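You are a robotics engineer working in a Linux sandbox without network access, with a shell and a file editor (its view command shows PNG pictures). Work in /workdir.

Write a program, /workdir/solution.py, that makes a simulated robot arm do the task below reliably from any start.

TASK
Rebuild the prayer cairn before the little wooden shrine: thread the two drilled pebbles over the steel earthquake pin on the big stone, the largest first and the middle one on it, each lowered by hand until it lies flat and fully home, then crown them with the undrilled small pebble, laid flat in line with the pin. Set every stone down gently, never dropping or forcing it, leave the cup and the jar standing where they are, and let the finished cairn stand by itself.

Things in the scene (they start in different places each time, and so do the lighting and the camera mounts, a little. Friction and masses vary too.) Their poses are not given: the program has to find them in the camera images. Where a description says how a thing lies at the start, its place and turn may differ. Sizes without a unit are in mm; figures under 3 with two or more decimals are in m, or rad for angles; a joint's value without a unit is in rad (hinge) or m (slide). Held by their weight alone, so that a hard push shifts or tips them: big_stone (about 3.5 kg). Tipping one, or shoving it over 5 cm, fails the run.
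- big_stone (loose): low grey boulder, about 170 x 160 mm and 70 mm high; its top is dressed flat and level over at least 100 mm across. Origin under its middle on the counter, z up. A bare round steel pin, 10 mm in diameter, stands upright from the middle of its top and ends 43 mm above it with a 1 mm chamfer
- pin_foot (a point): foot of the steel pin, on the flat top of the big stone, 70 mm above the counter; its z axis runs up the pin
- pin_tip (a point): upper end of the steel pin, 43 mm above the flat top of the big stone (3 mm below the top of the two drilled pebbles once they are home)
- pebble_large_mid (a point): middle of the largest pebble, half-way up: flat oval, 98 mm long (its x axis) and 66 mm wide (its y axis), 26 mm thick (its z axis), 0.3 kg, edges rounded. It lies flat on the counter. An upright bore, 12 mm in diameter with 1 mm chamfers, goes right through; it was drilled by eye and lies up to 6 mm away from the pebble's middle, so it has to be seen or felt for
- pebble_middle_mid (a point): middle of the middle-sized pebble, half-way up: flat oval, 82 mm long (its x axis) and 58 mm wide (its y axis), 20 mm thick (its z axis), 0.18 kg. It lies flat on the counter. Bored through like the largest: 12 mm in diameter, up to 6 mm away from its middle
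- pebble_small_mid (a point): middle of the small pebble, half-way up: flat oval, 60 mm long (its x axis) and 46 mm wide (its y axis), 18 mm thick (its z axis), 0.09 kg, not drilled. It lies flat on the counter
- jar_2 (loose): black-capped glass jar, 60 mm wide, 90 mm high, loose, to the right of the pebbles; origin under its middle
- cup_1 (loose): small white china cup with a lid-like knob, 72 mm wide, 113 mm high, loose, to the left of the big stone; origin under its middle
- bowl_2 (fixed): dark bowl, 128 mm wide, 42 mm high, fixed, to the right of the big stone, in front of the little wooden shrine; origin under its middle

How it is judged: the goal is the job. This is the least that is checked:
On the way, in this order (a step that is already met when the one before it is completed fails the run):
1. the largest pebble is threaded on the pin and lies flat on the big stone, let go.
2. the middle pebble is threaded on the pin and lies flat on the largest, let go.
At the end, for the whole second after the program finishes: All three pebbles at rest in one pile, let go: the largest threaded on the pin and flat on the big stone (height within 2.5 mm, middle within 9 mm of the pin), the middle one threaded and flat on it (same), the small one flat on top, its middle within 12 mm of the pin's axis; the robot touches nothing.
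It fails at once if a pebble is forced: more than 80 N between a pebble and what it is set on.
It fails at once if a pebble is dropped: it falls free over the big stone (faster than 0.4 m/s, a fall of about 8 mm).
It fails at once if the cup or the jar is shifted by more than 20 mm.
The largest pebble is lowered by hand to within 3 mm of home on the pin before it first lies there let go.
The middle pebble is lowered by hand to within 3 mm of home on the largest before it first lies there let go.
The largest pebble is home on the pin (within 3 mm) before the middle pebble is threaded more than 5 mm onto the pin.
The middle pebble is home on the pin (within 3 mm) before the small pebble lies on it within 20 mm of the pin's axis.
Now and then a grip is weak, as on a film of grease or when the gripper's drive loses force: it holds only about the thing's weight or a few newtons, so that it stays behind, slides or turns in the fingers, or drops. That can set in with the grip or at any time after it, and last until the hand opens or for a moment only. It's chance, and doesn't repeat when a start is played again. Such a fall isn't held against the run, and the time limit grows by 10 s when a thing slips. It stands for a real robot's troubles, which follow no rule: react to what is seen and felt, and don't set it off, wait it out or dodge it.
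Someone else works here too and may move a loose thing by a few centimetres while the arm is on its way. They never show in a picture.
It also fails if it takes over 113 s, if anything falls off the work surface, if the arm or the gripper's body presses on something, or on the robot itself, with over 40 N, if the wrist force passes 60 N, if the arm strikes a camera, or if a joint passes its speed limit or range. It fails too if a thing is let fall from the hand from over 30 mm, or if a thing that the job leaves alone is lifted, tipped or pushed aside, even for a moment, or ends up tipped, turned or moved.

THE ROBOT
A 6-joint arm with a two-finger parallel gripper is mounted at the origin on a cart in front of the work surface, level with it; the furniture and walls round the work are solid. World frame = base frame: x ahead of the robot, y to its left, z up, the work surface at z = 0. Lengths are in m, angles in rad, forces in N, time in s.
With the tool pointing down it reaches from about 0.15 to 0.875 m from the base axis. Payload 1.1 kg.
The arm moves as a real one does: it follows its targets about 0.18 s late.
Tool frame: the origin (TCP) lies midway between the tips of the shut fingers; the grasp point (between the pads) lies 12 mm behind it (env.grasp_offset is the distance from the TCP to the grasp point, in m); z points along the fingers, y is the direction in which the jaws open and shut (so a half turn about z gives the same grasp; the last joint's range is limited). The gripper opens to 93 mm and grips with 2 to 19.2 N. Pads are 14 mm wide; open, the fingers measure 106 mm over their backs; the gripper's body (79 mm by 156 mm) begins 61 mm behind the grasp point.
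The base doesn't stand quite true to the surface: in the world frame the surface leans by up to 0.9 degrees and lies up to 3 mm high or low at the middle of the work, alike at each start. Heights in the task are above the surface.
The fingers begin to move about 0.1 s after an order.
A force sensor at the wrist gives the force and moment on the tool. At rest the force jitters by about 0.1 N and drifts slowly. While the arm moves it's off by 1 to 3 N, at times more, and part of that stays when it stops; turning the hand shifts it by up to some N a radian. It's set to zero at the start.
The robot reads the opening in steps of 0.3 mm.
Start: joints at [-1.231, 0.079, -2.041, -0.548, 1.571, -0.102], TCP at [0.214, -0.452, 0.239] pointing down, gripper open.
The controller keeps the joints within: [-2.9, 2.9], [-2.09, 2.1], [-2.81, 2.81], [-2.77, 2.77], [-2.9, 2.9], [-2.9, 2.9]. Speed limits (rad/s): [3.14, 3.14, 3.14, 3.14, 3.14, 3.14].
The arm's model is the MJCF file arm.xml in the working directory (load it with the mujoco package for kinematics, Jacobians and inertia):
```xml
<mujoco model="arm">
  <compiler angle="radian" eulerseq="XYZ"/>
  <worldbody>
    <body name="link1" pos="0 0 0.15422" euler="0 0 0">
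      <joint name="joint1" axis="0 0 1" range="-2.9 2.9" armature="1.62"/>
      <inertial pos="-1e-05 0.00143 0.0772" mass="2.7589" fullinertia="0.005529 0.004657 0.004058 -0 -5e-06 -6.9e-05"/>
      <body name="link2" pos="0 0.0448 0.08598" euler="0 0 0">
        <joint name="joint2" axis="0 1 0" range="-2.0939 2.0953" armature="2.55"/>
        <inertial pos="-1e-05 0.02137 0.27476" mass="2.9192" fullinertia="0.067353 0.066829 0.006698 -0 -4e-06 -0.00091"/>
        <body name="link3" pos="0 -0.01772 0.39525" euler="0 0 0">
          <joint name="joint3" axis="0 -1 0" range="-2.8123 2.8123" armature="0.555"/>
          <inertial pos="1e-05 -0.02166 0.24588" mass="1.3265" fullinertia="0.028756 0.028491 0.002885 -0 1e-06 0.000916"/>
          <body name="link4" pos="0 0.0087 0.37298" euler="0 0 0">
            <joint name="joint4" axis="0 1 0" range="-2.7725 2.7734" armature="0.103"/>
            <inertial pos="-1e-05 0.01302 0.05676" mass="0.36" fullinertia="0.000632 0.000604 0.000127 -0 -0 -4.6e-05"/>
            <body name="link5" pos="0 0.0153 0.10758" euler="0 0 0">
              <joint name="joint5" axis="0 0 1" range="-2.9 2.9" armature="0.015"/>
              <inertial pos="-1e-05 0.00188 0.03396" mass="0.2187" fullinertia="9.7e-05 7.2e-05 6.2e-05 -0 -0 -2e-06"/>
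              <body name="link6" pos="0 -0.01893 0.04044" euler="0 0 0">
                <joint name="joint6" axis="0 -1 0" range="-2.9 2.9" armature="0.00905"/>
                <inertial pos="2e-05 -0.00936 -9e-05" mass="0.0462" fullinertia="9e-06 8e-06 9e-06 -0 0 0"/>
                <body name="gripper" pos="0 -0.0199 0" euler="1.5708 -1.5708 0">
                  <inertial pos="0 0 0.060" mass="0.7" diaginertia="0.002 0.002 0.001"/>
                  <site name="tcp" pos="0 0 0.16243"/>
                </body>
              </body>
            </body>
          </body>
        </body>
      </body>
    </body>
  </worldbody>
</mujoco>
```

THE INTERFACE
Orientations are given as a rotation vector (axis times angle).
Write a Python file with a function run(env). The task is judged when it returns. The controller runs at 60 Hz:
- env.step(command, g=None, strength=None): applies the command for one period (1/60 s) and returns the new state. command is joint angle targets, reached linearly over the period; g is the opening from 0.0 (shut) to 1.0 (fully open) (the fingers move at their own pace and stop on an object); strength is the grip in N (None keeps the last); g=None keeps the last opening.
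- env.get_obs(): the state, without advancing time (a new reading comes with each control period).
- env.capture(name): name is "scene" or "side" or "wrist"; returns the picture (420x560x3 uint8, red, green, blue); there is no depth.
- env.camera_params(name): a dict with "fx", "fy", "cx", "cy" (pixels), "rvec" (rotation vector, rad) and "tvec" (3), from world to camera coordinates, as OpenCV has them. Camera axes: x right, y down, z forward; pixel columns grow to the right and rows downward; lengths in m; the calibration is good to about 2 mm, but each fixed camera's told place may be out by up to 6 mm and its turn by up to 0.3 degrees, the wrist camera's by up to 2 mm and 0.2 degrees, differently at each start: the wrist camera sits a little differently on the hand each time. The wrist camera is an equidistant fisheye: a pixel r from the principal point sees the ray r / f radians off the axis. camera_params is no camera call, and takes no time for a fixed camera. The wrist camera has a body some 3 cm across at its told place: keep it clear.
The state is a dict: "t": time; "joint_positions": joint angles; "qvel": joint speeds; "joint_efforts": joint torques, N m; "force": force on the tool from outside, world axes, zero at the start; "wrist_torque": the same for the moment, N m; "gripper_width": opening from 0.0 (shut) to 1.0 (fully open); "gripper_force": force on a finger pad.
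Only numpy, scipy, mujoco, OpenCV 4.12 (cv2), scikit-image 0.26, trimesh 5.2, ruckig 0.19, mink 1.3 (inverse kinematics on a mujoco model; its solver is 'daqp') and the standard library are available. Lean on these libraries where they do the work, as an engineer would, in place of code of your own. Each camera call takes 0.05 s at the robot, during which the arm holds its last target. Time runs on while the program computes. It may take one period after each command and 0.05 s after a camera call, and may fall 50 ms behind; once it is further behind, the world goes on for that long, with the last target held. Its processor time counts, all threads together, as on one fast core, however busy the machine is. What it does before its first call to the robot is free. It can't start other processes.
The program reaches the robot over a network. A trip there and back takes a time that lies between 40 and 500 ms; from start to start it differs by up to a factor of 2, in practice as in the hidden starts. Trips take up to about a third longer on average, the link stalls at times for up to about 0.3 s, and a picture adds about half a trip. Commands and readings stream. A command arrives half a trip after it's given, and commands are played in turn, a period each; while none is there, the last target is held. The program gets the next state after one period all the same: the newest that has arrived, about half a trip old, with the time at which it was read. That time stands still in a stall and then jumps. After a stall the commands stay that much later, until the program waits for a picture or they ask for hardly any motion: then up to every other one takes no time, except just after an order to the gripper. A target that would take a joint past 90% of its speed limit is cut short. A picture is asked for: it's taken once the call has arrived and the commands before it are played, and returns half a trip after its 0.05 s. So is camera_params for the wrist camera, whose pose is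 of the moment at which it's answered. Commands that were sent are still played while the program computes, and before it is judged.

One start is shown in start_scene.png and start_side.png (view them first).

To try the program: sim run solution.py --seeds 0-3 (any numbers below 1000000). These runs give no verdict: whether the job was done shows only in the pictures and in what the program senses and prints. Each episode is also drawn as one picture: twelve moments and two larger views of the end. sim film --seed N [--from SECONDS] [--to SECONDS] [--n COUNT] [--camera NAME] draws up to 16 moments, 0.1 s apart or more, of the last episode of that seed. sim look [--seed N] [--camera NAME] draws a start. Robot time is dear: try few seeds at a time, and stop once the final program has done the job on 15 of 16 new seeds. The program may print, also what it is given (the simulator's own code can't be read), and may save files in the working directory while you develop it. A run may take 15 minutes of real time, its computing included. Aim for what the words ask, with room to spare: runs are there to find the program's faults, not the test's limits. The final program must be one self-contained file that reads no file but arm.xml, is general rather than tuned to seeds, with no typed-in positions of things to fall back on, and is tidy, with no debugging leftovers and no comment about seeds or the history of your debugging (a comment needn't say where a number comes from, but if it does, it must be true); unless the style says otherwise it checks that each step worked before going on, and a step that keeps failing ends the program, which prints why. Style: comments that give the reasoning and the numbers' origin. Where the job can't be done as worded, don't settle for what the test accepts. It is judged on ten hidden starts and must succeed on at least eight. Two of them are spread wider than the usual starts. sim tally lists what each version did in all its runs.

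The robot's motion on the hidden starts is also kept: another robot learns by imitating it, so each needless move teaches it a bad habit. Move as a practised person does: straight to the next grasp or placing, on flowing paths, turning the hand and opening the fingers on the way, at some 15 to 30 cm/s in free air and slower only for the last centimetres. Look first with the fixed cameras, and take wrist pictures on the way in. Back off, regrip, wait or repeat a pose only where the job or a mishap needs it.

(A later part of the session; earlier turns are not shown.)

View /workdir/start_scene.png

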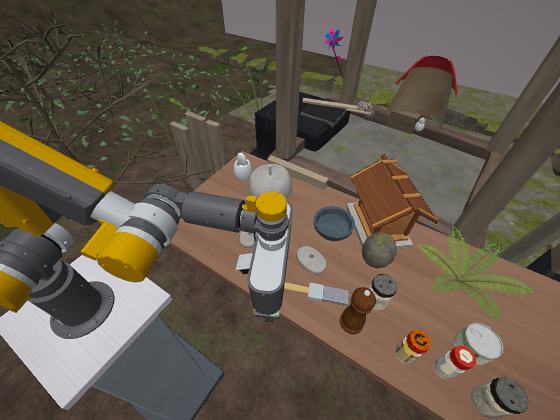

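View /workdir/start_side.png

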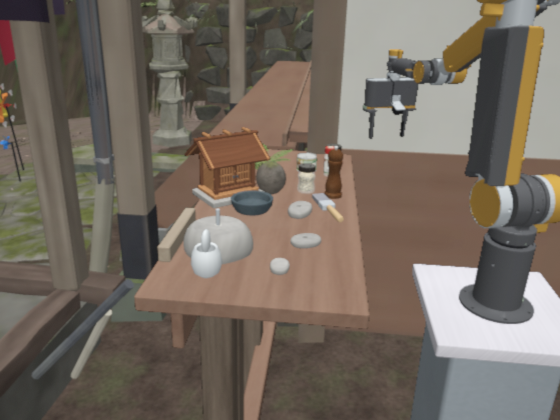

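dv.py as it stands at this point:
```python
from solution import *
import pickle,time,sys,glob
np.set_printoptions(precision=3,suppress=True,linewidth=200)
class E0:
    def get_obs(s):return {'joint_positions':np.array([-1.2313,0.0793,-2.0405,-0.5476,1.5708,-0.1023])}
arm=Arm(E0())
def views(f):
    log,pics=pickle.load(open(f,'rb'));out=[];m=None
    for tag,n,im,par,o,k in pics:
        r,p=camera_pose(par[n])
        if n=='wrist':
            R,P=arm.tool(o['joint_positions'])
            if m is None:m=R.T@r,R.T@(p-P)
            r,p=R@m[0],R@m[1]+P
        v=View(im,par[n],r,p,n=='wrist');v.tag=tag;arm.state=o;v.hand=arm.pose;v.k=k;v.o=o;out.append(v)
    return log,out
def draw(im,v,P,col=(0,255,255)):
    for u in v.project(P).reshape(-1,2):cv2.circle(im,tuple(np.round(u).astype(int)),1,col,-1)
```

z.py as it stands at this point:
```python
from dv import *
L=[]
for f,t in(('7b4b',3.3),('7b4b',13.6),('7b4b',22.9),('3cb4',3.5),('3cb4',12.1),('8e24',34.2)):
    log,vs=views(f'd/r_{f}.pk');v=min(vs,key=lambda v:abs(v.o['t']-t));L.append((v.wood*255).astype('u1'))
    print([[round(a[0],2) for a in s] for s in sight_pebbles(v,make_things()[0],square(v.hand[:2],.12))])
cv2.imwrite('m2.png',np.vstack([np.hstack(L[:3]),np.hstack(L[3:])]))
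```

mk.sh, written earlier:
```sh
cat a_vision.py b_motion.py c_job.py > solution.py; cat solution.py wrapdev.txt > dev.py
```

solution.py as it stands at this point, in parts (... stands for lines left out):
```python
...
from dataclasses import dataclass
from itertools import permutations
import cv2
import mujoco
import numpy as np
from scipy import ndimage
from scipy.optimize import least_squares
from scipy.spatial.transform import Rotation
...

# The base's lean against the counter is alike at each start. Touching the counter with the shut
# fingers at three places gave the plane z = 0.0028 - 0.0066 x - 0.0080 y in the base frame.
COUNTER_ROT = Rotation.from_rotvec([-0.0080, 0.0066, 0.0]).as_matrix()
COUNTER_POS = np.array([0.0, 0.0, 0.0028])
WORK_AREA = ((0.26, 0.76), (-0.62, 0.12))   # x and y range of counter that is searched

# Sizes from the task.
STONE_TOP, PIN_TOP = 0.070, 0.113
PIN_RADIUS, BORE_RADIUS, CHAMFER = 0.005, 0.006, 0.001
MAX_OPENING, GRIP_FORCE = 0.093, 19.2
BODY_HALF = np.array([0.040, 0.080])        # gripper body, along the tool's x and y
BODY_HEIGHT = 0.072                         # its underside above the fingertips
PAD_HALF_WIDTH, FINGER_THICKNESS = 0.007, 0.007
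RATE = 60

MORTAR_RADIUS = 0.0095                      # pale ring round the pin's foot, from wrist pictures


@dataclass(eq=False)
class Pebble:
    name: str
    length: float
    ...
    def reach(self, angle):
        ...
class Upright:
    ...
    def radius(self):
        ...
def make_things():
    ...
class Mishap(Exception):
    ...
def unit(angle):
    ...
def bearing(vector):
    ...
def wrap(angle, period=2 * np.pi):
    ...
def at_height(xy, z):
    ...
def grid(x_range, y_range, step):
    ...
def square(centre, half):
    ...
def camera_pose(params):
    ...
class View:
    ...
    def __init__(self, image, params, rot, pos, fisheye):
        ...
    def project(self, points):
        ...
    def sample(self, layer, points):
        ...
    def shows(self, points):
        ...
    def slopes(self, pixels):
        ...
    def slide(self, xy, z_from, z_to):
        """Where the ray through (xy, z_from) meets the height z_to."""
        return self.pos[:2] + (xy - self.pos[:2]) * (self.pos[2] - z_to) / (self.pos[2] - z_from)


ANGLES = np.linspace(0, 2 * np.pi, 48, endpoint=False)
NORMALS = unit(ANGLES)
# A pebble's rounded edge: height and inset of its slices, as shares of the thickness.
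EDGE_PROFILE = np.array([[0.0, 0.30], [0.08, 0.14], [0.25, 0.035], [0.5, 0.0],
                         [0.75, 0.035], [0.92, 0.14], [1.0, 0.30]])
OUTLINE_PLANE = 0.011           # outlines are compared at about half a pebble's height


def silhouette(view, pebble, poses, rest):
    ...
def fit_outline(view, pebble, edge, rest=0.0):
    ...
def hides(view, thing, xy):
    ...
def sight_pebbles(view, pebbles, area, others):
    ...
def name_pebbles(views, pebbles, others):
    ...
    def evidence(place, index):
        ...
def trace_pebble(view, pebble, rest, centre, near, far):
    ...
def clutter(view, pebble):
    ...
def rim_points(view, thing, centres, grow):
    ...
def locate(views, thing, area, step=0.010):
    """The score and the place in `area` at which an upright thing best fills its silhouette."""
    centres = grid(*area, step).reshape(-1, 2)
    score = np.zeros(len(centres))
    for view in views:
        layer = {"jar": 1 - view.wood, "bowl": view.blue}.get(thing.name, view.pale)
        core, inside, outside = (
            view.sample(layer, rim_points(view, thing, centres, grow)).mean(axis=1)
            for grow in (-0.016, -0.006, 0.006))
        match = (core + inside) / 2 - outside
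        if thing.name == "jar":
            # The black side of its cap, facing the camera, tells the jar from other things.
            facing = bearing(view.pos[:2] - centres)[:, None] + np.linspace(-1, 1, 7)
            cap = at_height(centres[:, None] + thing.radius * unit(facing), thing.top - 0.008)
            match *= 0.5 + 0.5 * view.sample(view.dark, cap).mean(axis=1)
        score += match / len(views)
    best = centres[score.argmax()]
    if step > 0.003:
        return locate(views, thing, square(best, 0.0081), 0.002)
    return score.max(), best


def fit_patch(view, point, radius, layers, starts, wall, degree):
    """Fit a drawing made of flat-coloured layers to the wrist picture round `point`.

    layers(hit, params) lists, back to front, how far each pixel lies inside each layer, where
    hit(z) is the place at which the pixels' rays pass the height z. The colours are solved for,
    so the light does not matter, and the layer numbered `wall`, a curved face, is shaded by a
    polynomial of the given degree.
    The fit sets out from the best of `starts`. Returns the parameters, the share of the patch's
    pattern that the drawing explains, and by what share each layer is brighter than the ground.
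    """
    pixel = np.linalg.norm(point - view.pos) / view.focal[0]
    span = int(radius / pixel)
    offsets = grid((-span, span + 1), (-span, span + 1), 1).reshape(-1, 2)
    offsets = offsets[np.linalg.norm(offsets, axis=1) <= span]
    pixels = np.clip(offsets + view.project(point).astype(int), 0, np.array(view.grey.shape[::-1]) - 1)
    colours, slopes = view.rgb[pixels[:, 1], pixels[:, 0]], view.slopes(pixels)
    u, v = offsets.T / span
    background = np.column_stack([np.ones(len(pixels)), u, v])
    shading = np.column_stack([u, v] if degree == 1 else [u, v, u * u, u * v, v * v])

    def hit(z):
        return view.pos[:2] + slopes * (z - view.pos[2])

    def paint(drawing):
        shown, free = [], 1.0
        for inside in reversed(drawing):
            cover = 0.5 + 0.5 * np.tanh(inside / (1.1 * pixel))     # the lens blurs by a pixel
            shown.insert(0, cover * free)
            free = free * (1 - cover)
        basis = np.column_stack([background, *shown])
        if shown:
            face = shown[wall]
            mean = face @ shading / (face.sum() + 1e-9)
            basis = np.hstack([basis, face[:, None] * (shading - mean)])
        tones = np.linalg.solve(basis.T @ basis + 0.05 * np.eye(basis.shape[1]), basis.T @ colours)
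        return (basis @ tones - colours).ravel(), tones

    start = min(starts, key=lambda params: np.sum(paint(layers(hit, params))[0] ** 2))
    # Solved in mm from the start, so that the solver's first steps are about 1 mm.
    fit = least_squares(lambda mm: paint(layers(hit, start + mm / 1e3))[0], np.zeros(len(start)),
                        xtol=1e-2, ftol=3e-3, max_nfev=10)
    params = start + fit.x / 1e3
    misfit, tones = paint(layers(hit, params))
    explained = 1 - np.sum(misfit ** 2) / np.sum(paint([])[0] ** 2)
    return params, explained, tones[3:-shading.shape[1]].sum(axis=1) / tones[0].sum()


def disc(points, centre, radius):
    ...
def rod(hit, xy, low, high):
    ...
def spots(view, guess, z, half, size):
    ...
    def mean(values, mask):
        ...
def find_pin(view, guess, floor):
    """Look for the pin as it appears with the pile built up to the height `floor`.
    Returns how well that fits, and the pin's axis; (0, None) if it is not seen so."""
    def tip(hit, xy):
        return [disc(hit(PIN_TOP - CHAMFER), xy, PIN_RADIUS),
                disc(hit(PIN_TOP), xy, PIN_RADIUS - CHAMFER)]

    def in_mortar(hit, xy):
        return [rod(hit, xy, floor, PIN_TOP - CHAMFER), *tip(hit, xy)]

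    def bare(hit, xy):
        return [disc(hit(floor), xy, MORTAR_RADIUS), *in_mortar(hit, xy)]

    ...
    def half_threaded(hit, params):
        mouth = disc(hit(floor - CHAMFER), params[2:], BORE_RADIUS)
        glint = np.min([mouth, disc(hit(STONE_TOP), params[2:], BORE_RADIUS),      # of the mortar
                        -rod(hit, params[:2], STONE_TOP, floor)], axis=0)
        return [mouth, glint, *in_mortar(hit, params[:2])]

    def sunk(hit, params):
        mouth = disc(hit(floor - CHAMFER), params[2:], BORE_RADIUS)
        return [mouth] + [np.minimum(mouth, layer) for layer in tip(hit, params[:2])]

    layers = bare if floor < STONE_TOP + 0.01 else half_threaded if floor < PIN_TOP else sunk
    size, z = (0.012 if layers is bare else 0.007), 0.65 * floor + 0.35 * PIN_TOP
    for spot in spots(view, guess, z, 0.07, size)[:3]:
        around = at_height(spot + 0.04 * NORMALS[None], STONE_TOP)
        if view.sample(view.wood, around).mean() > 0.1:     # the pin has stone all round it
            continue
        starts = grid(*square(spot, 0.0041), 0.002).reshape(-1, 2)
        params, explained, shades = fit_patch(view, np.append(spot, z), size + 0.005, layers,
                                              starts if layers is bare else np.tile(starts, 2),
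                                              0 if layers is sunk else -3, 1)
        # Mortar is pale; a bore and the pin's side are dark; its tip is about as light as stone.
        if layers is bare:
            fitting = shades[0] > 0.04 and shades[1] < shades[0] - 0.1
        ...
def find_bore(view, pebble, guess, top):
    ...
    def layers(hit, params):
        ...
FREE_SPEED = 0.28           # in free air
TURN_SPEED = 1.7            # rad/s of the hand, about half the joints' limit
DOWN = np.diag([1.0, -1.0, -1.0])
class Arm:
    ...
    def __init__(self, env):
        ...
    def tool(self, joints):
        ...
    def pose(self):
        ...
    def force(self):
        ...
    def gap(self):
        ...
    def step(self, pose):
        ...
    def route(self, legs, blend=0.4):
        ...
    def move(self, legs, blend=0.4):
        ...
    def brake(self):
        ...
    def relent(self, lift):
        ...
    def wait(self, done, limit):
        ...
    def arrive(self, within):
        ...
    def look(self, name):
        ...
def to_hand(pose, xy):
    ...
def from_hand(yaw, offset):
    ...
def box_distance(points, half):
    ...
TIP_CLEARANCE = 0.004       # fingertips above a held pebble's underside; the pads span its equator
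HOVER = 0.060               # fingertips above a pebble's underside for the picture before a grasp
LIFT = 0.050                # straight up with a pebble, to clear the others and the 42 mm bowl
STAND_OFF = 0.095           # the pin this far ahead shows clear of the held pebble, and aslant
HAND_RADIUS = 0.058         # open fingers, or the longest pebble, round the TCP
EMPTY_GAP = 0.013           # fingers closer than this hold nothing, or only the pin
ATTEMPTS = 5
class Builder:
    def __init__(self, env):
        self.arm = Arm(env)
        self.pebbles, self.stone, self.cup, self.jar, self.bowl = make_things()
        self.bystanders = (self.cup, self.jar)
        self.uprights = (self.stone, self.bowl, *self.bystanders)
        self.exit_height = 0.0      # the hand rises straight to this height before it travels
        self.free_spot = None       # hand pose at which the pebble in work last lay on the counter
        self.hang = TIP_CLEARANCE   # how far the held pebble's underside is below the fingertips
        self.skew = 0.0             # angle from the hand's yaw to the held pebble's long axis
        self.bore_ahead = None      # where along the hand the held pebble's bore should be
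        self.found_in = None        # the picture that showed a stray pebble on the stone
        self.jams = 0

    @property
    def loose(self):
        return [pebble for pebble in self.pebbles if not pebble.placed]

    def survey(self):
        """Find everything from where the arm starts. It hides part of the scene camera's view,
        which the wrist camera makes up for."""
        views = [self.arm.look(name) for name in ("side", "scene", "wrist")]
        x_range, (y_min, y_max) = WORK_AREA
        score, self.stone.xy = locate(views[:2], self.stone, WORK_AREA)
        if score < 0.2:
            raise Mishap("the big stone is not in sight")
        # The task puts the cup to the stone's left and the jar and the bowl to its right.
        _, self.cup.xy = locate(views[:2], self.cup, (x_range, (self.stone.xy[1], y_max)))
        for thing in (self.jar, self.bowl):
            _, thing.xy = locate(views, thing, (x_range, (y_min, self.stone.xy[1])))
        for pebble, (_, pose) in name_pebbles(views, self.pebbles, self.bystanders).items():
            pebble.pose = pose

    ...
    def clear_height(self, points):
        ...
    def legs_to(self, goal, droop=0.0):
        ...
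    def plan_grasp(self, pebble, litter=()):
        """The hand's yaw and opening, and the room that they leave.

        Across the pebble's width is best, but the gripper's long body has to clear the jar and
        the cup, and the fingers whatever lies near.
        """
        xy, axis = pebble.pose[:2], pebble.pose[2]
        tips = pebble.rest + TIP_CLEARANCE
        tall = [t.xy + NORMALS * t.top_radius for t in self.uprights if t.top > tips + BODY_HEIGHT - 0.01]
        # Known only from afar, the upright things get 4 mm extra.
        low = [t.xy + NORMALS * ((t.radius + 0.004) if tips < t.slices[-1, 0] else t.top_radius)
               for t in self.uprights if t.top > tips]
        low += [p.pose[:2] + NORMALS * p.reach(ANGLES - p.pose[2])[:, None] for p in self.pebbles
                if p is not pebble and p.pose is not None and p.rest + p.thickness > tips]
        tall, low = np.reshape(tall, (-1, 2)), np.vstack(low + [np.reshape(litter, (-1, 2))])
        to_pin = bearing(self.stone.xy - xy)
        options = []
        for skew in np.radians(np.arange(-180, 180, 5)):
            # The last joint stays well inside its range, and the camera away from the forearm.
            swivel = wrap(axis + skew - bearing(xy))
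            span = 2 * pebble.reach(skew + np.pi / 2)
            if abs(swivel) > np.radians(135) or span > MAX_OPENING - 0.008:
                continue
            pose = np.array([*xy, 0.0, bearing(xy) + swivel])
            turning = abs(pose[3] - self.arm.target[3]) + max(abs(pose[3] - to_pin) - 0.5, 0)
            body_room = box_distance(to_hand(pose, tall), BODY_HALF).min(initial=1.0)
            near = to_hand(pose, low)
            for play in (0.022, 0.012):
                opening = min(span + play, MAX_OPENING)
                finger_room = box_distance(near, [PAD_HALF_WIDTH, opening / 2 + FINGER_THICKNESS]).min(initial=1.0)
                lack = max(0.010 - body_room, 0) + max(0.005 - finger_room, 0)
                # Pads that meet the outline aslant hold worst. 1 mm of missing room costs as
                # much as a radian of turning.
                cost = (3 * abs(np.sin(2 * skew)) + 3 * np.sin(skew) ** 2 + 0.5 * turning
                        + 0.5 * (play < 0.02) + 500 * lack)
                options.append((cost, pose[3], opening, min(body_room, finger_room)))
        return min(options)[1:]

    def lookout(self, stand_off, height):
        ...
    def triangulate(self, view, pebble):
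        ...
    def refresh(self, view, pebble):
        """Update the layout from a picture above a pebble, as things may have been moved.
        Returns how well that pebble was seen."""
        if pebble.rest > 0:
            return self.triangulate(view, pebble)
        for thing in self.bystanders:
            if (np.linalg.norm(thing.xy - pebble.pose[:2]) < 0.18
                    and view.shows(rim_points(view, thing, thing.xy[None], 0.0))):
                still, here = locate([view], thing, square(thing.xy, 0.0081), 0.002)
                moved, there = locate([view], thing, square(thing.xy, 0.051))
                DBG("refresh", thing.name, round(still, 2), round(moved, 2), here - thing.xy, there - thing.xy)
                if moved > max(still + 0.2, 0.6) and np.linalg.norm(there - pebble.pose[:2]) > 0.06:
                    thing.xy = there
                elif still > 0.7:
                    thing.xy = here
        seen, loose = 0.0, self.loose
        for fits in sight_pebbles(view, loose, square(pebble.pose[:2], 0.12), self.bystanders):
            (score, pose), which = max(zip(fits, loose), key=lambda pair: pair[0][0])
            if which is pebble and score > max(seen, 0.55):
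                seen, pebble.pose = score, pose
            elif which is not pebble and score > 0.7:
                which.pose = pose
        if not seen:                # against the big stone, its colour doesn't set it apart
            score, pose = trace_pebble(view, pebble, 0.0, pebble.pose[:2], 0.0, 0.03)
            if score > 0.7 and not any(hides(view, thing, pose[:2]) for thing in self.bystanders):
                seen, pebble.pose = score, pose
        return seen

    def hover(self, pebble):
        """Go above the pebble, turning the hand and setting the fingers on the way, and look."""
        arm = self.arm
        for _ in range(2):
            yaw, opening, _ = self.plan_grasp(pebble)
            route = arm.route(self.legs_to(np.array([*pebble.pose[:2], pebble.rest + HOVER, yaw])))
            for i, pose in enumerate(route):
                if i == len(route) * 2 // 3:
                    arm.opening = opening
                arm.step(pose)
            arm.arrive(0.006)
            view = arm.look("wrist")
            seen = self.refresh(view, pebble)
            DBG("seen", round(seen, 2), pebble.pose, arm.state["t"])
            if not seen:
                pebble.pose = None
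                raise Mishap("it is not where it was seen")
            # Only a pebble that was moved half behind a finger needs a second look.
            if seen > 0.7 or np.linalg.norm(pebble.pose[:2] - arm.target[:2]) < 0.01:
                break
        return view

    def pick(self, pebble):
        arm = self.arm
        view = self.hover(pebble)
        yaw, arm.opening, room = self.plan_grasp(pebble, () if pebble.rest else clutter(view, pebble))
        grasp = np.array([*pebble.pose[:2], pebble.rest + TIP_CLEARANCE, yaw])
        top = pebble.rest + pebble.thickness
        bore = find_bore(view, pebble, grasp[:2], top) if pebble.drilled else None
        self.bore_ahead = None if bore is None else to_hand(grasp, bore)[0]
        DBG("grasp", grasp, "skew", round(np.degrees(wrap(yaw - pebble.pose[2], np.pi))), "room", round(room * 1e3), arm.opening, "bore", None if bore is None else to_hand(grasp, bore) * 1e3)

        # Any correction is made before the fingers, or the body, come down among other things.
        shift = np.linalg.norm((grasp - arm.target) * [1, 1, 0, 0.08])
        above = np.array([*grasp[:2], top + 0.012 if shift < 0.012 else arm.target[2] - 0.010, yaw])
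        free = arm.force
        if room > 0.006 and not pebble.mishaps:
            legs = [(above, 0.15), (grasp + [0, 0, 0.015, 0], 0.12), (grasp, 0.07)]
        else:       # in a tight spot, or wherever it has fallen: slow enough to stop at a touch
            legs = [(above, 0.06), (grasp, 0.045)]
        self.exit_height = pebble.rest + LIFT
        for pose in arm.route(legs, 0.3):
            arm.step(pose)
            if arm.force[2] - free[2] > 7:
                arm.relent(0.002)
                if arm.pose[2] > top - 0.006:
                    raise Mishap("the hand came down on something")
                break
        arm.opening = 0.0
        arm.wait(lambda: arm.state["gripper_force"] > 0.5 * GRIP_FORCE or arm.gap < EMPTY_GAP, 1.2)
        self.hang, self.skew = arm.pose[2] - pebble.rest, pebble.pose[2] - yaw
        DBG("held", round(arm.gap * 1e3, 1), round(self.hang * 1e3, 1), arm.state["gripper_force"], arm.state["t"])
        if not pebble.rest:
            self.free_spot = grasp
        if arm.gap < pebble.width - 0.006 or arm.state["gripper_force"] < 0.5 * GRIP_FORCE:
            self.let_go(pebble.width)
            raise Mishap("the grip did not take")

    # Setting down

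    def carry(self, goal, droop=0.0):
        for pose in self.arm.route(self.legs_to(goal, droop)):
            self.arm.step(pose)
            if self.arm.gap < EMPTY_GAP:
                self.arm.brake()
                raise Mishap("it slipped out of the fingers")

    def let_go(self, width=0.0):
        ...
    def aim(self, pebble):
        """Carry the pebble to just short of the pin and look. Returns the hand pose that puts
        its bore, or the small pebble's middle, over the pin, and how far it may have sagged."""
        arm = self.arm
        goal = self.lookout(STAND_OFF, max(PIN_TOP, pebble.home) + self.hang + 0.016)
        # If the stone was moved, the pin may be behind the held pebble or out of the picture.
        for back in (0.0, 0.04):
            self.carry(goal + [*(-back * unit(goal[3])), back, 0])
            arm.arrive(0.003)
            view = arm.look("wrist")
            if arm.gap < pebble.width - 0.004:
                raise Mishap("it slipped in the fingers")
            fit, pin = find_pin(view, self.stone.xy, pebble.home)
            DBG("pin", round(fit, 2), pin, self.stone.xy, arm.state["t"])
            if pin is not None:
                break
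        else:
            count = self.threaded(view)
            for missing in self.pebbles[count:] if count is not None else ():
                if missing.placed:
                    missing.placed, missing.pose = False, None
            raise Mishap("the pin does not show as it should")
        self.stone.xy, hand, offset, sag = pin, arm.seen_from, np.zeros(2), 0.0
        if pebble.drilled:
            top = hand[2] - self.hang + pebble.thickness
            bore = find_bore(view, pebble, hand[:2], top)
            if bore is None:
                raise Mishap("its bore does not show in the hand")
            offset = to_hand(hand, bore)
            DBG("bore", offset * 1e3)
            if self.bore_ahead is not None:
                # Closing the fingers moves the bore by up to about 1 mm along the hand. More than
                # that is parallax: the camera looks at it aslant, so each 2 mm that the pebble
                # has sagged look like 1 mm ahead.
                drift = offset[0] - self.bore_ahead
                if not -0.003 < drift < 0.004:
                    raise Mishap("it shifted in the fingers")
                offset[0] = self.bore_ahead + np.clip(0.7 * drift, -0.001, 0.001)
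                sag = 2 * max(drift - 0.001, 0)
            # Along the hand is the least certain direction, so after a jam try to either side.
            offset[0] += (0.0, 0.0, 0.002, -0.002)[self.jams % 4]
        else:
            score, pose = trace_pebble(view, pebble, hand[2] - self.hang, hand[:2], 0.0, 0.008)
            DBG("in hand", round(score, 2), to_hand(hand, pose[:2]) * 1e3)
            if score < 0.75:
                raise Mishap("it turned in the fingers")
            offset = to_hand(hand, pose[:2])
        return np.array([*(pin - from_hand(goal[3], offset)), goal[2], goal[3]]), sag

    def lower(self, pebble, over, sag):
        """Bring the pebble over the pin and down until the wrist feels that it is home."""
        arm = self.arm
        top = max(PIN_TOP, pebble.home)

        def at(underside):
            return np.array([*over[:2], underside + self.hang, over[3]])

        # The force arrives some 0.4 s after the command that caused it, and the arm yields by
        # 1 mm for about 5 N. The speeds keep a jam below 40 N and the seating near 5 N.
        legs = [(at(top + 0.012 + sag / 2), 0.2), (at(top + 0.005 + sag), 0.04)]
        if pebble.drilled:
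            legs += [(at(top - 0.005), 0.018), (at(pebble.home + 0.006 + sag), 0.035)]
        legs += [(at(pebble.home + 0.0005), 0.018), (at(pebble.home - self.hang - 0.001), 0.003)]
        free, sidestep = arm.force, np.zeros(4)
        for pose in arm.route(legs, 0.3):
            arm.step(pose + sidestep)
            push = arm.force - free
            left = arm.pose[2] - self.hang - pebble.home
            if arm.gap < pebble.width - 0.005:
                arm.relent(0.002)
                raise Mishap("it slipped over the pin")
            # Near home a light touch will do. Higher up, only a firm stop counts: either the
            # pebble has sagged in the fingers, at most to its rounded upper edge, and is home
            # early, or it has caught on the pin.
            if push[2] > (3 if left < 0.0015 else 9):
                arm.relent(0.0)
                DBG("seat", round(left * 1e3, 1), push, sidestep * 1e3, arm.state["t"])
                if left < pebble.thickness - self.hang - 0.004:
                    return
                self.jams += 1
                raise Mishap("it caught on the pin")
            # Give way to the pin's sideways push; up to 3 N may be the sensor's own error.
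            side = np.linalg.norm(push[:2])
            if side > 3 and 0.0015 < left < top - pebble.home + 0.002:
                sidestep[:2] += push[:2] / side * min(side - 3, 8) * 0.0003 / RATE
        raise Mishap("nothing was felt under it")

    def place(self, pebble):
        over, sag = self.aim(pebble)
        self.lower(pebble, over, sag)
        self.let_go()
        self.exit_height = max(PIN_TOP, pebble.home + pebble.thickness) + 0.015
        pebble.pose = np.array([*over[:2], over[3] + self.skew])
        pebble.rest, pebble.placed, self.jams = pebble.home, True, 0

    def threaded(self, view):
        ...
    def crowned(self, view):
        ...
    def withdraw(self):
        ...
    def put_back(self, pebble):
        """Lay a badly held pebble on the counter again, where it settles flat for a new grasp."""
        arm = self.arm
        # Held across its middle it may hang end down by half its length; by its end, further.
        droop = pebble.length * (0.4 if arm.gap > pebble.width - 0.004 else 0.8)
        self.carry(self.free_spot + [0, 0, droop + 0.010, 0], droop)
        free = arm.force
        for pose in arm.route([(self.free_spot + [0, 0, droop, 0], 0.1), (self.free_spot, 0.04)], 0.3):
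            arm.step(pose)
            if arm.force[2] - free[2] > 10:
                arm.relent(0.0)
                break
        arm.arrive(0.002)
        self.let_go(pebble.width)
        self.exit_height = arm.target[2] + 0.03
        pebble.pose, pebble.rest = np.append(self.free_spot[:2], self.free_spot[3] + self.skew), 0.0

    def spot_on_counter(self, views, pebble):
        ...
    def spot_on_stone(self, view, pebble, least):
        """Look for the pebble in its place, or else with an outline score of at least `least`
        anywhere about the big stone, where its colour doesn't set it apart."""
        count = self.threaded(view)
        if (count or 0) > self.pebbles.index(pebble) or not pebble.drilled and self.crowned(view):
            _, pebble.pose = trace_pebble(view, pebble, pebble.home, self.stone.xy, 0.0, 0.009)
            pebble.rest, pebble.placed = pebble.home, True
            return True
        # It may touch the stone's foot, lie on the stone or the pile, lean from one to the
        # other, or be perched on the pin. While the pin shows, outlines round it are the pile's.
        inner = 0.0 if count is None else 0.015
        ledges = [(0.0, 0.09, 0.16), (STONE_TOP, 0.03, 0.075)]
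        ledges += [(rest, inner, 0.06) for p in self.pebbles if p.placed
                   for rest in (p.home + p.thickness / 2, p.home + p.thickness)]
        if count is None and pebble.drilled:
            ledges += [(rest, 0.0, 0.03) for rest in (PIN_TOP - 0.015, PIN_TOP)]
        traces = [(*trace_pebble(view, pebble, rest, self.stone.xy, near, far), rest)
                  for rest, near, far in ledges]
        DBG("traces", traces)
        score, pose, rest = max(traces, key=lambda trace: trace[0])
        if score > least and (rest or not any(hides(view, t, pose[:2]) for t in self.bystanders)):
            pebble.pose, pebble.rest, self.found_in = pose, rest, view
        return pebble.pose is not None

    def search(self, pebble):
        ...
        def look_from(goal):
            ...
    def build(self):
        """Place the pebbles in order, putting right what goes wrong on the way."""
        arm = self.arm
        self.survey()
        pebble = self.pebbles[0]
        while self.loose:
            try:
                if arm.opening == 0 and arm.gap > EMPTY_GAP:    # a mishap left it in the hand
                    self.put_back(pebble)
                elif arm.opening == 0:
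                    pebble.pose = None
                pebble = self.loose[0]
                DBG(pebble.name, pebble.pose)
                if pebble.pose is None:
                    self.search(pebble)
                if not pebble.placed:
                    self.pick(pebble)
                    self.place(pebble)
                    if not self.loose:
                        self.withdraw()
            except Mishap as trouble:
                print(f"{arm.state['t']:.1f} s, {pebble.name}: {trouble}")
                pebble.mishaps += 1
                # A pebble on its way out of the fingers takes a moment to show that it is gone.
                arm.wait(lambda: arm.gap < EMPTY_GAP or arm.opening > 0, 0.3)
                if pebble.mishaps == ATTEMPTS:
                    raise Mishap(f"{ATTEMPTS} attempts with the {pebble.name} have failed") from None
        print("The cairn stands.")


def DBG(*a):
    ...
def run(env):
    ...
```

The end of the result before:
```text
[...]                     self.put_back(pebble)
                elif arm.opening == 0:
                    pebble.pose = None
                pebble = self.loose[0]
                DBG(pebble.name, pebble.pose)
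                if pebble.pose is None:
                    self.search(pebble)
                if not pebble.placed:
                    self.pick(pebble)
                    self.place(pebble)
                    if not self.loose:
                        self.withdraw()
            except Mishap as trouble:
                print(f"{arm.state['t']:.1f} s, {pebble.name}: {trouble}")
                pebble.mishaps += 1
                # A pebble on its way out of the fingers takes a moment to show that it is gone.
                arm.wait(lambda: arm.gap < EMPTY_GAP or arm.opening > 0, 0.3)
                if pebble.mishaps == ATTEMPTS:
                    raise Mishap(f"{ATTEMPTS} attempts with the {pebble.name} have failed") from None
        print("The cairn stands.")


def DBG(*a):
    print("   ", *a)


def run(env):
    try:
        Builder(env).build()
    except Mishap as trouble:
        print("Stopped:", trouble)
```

```bash
cd /workdir; cat > z.py <<'E'
from dv import *
import solution as S
for r in(.0085,.009,.0095,.010):
    S.MORTAR_RADIUS=r;o=[]
    for f,g in{'99bd':(.636,-.158),'4512':(.634,-.161),'2783':(.647,-.196),'163c':(.626,-.197)}.items():
        log,vs=views(f'd/r_{f}.pk');e,p=find_pin(vs[4],np.array(g),.07);o.append((round(e,3),(p*1e3).round(1)))
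    print(r,o)
log,vs=views('d/r_2783.pk');t=np.array([l[2]['t'] for l in log]);X=np.array([arm.tool(l[2]['joint_positions'])[1] for l in log])
T=np.arange(0,t[-1],.05);Xi=np.array([np.interp(T,t,X[:,i]) for i in range(3)]).T;v=np.linalg.norm(np.gradient(Xi,.05,axis=0),axis=1)
im=np.full((500,1600,3),255,'u1')
for y,c in((v*1200,(0,0,255)),(Xi[:,2]*1200,(255,0,0))):cv2.polylines(im,[np.c_[T*52,480-y].astype('i4')],0,c)
for k in range(4):im[480-120*k,::4]=0
im[::4,::52]=128
cv2.imwrite('m.png',im)
E
python z.py
```

View /workdir/m.png

```text
0.0085 [(np.float64(0.966), array([ 637.3, -158. ])), (np.float64(0.965), array([ 634.5, -160.9])), (np.float64(0.954), array([ 648.4, -196.1])), (np.float64(0.95), array([ 626.1, -197.2]))]
0.009 [(np.float64(0.968), array([ 637.4, -158. ])), (np.float64(0.959), array([ 634.6, -161. ])), (np.float64(0.943), array([ 648.5, -196.2])), (np.float64(0.944), array([ 626.1, -197.3]))]
0.0095 [(np.float64(0.953), array([ 637.4, -158.1])), (np.float64(0.929), array([ 634.7, -161.1])), (np.float64(0.906), array([ 648.6, -196.3])), (np.float64(0.901), array([ 626.2, -197.4]))]
0.01 [(np.float64(0.93), array([ 637.5, -158.1])), (np.float64(0.887), array([ 634.7, -161.2])), (np.float64(0.859), array([ 648.7, -196.4])), (np.float64(0.839), array([ 626.3, -197.4]))]
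```

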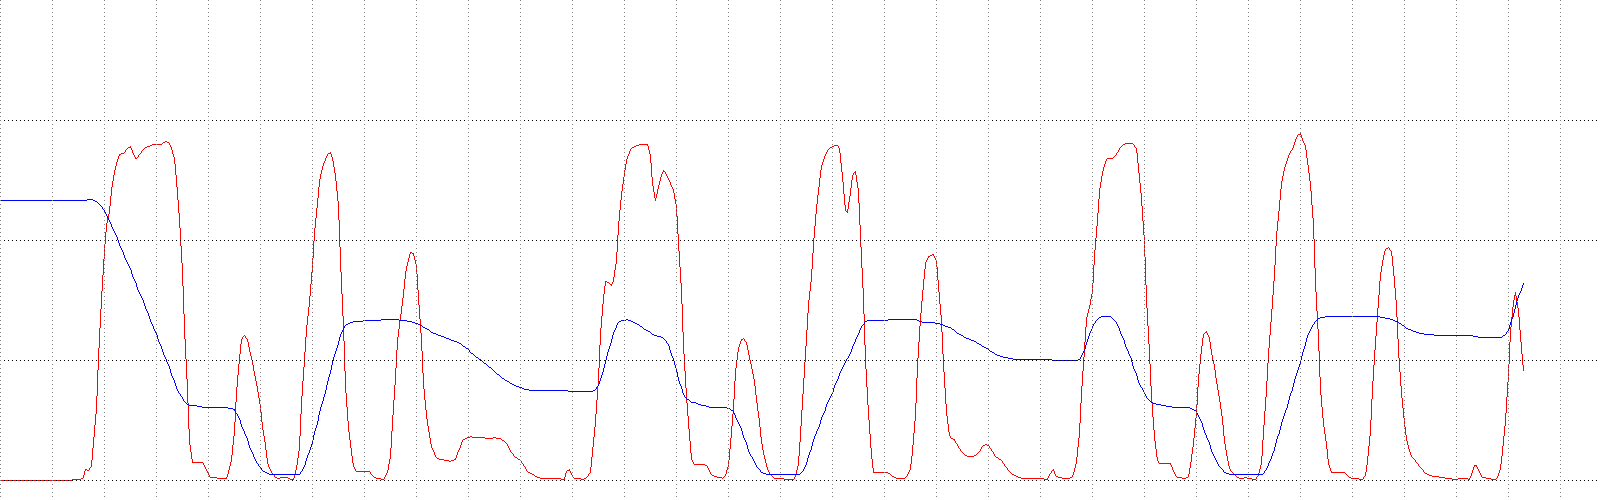

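```bash
cd /workdir; cp c_job.py c_job_dbg.py; python - <<'E'
import re
s=open('a_vision.py').read()
s=s.replace("MORTAR_RADIUS = 0.0095                      # pale ring round the pin's foot, from wrist pictures","MORTAR_RADIUS = 0.0087                      # pale ring round the pin's foot, from wrist pictures")
s=s.replace("# Sizes from the task.","# Sizes from the task, the gripper's rounded up.")
s=s.replace("# A pebble's rounded edge: height and inset of its slices, as shares of the thickness.","# A pebble's rounded edge: height and inset of its slices, as shares of the thickness, chosen\n# to fit the silhouettes in the side picture.")
s=s.replace('''    pixels = np.clip(offsets + view.project(point).astype(int), 0, np.array(view.grey.shape[::-1]) - 1)
''','''    last = np.array(view.grey.shape[::-1]) - 1
    pixels = np.clip(offsets + view.project(point).astype(int), 0, last)
''')
s=s.replace('''    def in_mortar(hit, xy):''','''    def standing(hit, xy):''').replace("*in_mortar(","*standing(")
s=s.replace('''    so the light does not matter, and the layer numbered `wall`, a curved face, is shaded by a
    polynomial of the given degree.
    The fit sets out from the best of `starts`. Returns the parameters, the share of the patch's
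    pattern that the drawing explains, and by what share each layer is brighter than the ground.''','''    so the light does not matter, and the layer numbered `wall`, a curved face, is shaded by a
    polynomial of the given degree. The fit sets out from the best of `starts`.
    Returns the parameters, the share of the patch's pattern that the drawing explains, and by
    what share each layer is brighter than the ground.''')
s=s.replace("        # Mortar is pale; a bore and the pin's side are dark; its tip is about as light as stone.\n","        # Mortar is pale; a bore and the pin's side are dark; its tip is about as light as stone.\n        # The real pin is explained to 0.9 or better.\n")
s=s.replace("    if step > 0.003:\n","    if step > 0.003:            # once more, finely, round the best place\n")
open('a_vision.py','w').write(s)

s=open('c_job.py').read()
s=re.sub(r'def DBG.*?\n\n\n','',s,flags=re.S)
s=re.sub(r'^ *DBG\(.*\n','',s,flags=re.M)
def rep(a,b):
    global s
    assert a in s,a
    s=s.replace(a,b)
rep("fit, pin = find_pin","_, pin = find_pin")
rep('''        _, self.cup.xy = locate(views[:2], self.cup, (x_range, (self.stone.xy[1], y_max)))
        for thing in (self.jar, self.bowl):
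            _, thing.xy = locate(views, thing, (x_range, (y_min, self.stone.xy[1])))
''','''        left, right = (self.stone.xy[1] - 0.03, y_max), (y_min, self.stone.xy[1] + 0.05)
        _, self.cup.xy = locate(views[:2], self.cup, (x_range, left))
        for thing in (self.jar, self.bowl):
            _, thing.xy = locate(views, thing, (x_range, right))
''')
rep('''        tall = [t.xy + NORMALS * t.top_radius for t in self.uprights if t.top > tips + BODY_HEIGHT - 0.01]
''','''        tall = [t.xy + NORMALS * t.top_radius
                for t in self.uprights if t.top > tips + BODY_HEIGHT - 0.01]
''')
rep('''                finger_room = box_distance(near, [PAD_HALF_WIDTH, opening / 2 + FINGER_THICKNESS]).min(initial=1.0)
''','''                fingers = [PAD_HALF_WIDTH, opening / 2 + FINGER_THICKNESS]
                finger_room = box_distance(near, fingers).min(initial=1.0)
''')
rep('''            if score > 0.7 and not any(hides(view, thing, pose[:2]) for thing in self.bystanders):
                seen, pebble.pose = score, pose
''','''            taken = any(hides(view, thing, pose[:2]) for thing in self.bystanders) or any(
                np.linalg.norm(other.pose[:2] - pose[:2]) < 0.03
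                for other in loose if other is not pebble and other.pose is not None)
            if score > 0.7 and not taken:
                seen, pebble.pose = score, pose
''')
rep('''        yaw, arm.opening, room = self.plan_grasp(pebble, () if pebble.rest else clutter(view, pebble))
''','''        litter = () if pebble.rest else clutter(view, pebble)
        yaw, arm.opening, room = self.plan_grasp(pebble, litter)
''')
rep('''            route = arm.route(self.legs_to(np.array([*pebble.pose[:2], pebble.rest + HOVER, yaw])))
''','''            goal = np.array([*pebble.pose[:2], pebble.rest + HOVER, yaw])
            route = arm.route(self.legs_to(goal))
''')
rep('''        for pose in arm.route([(self.free_spot + [0, 0, droop, 0], 0.1), (self.free_spot, 0.04)], 0.3):
''','''        legs = [(self.free_spot + [0, 0, droop, 0], 0.1), (self.free_spot, 0.04)]
        for pose in arm.route(legs, 0.3):
''')
rep('''        pebble.pose, pebble.rest = np.append(self.free_spot[:2], self.free_spot[3] + self.skew), 0.0
''','''        pebble.pose = np.append(self.free_spot[:2], self.free_spot[3] + self.skew)
        pebble.rest = 0.0
''')
rep('''                    raise Mishap(f"{ATTEMPTS} attempts with the {pebble.name} have failed") from None
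''','''                    raise Mishap(f"{ATTEMPTS} attempts with the {pebble.name} failed") from None
''')
rep("The speeds keep a jam below 40 N and the seating near 5 N.","The speeds keep a jam to about 40 N and the seating under 15 N.")
rep('''            count = self.threaded(view)
            for missing in self.pebbles[count:] if count is not None else ():
                if missing.placed:
                    missing.placed, missing.pose = False, None
''','''            count = self.threaded(view)
            if count is not None:           # a pebble taken for placed may be missing
                for other in self.pebbles[count:]:
                    if other.placed:
                        other.placed, other.pose = False, None
''')
rep('''                if left < pebble.thickness - self.hang - 0.004:
                    return
''','''                if left < pebble.thickness - self.hang - 0.004:
                    return left
''')
rep('''wrist feels that it is home."""''','''wrist feels that it is home.
        Returns how far above the expected height the hand then is."""''')
rep('''        self.lower(pebble, over, sag)
        self.let_go()
''','''        early = self.lower(pebble, over, sag)
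        self.let_go()
        self.report(pebble, f"set down {early * 1e3:+.1f} mm from the expected height")
''')
rep('''                print(f"{arm.state['t']:.1f} s, {pebble.name}: {trouble}")
''','''                self.report(pebble, trouble)
''')
rep('''            pebble.rest, pebble.placed = pebble.home, True
            return True''','''            pebble.rest, pebble.placed = pebble.home, True
            self.report(pebble, "it has slid into its place")
            return True''')
rep('''    def survey(self):''','''    def report(self, pebble, news):
        print(f"{self.arm.state['t']:.1f} s, {pebble.name}: {news}")

    def survey(self):''')
rep("        self.jams = 0\n\n    @property","        self.jams = 0               # how often the pebble in work has caught on the pin\n\n    @property")
rep('''    def pick(self, pebble):
''','''    def pick(self, pebble):
        """Grasp the pebble about its middle, noting where its bore lies in the hand."""
''')
rep('''    def carry(self, goal, droop=0.0):
''','''    def carry(self, goal, droop=0.0):
        """Travel with a pebble, stopping if the fingers close on nothing."""
''')
rep('''                if arm.pose[2] > top - 0.006:
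''','''                if arm.pose[2] > top - 0.006:       # deeper than this, the pads can grip
''')
open('c_job.py','w').write(s)
E
sh mk.sh; awk 'length>100{print FILENAME": "FNR": "length}' solution.py; grep -n DBG solution.py; python -m pyflakes solution.py 2>/dev/null; sim run solution.py --seeds 100-103
```

```text
seed 100: ran (30.42 s, 0.37 s of it while the program computed)
  peaks (forces smoothed over 0.04 s; joint_speed as a share of its limit): {'wrist_N': 10.72, 'joint_speed': 0.64}
  printed:
    11.2 s, large pebble: set down -0.0 mm from the expected height
    19.8 s, middle pebble: set down -0.0 mm from the expected height
    27.7 s, small pebble: set down -0.1 mm from the expected height
    The cairn stands.
seed 101: ran (30.83 s, 0.36 s of it while the program computed)
  peaks (forces smoothed over 0.04 s; joint_speed as a share of its limit): {'wrist_N': 14.89, 'joint_speed': 0.47}
  printed:
    11.2 s, large pebble: set down +1.5 mm from the expected height
    19.8 s, middle pebble: set down -0.1 mm from the expected height
    28.0 s, small pebble: set down -0.1 mm from the expected height
    The cairn stands.
seed 102: ran (35.27 s, 0.38 s of it while the program computed)
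  peaks (forces smoothed over 0.04 s; joint_speed as a share of its limit): {'wrist_N': 14.64, 'joint_speed': 0.63}; upsets: ['pebble_large was moved 26 mm at 2.2 s']
  printed:
    5.9 s, large pebble: it slipped out of the fingers
    16.4 s, large pebble: set down -0.1 mm from the expected height
    24.7 s, middle pebble: set down -0.1 mm from the expected height
    32.6 s, small pebble: set down +0.3 mm from the expected height
    The cairn stands.
seed 103: ran (44.73 s, 0.51 s of it while the program computed)
  peaks (forces smoothed over 0.04 s; joint_speed as a share of its limit): {'wrist_N': 9.2, 'joint_speed': 0.62}; upsets: ['pebble_large was moved 18 mm at 3.4 s']
  printed:
    12.4 s, large pebble: set down -0.0 mm from the expected height
    17.1 s, middle pebble: it slipped out of the fingers
    28.0 s, middle pebble: set down -0.1 mm from the expected height
    32.7 s, small pebble: it slipped out of the fingers
    42.0 s, small pebble: set down -0.1 mm from the expected height
    The cairn stands.
seed 100 drawn, picture: /workdir/pics/film_42_100.png
seed 101 drawn, picture: /workdir/pics/film_42_101.png
seed 102 drawn, picture: /workdir/pics/film_42_102.png
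seed 103 drawn, picture: /workdir/pics/film_42_103.png
4 run
```

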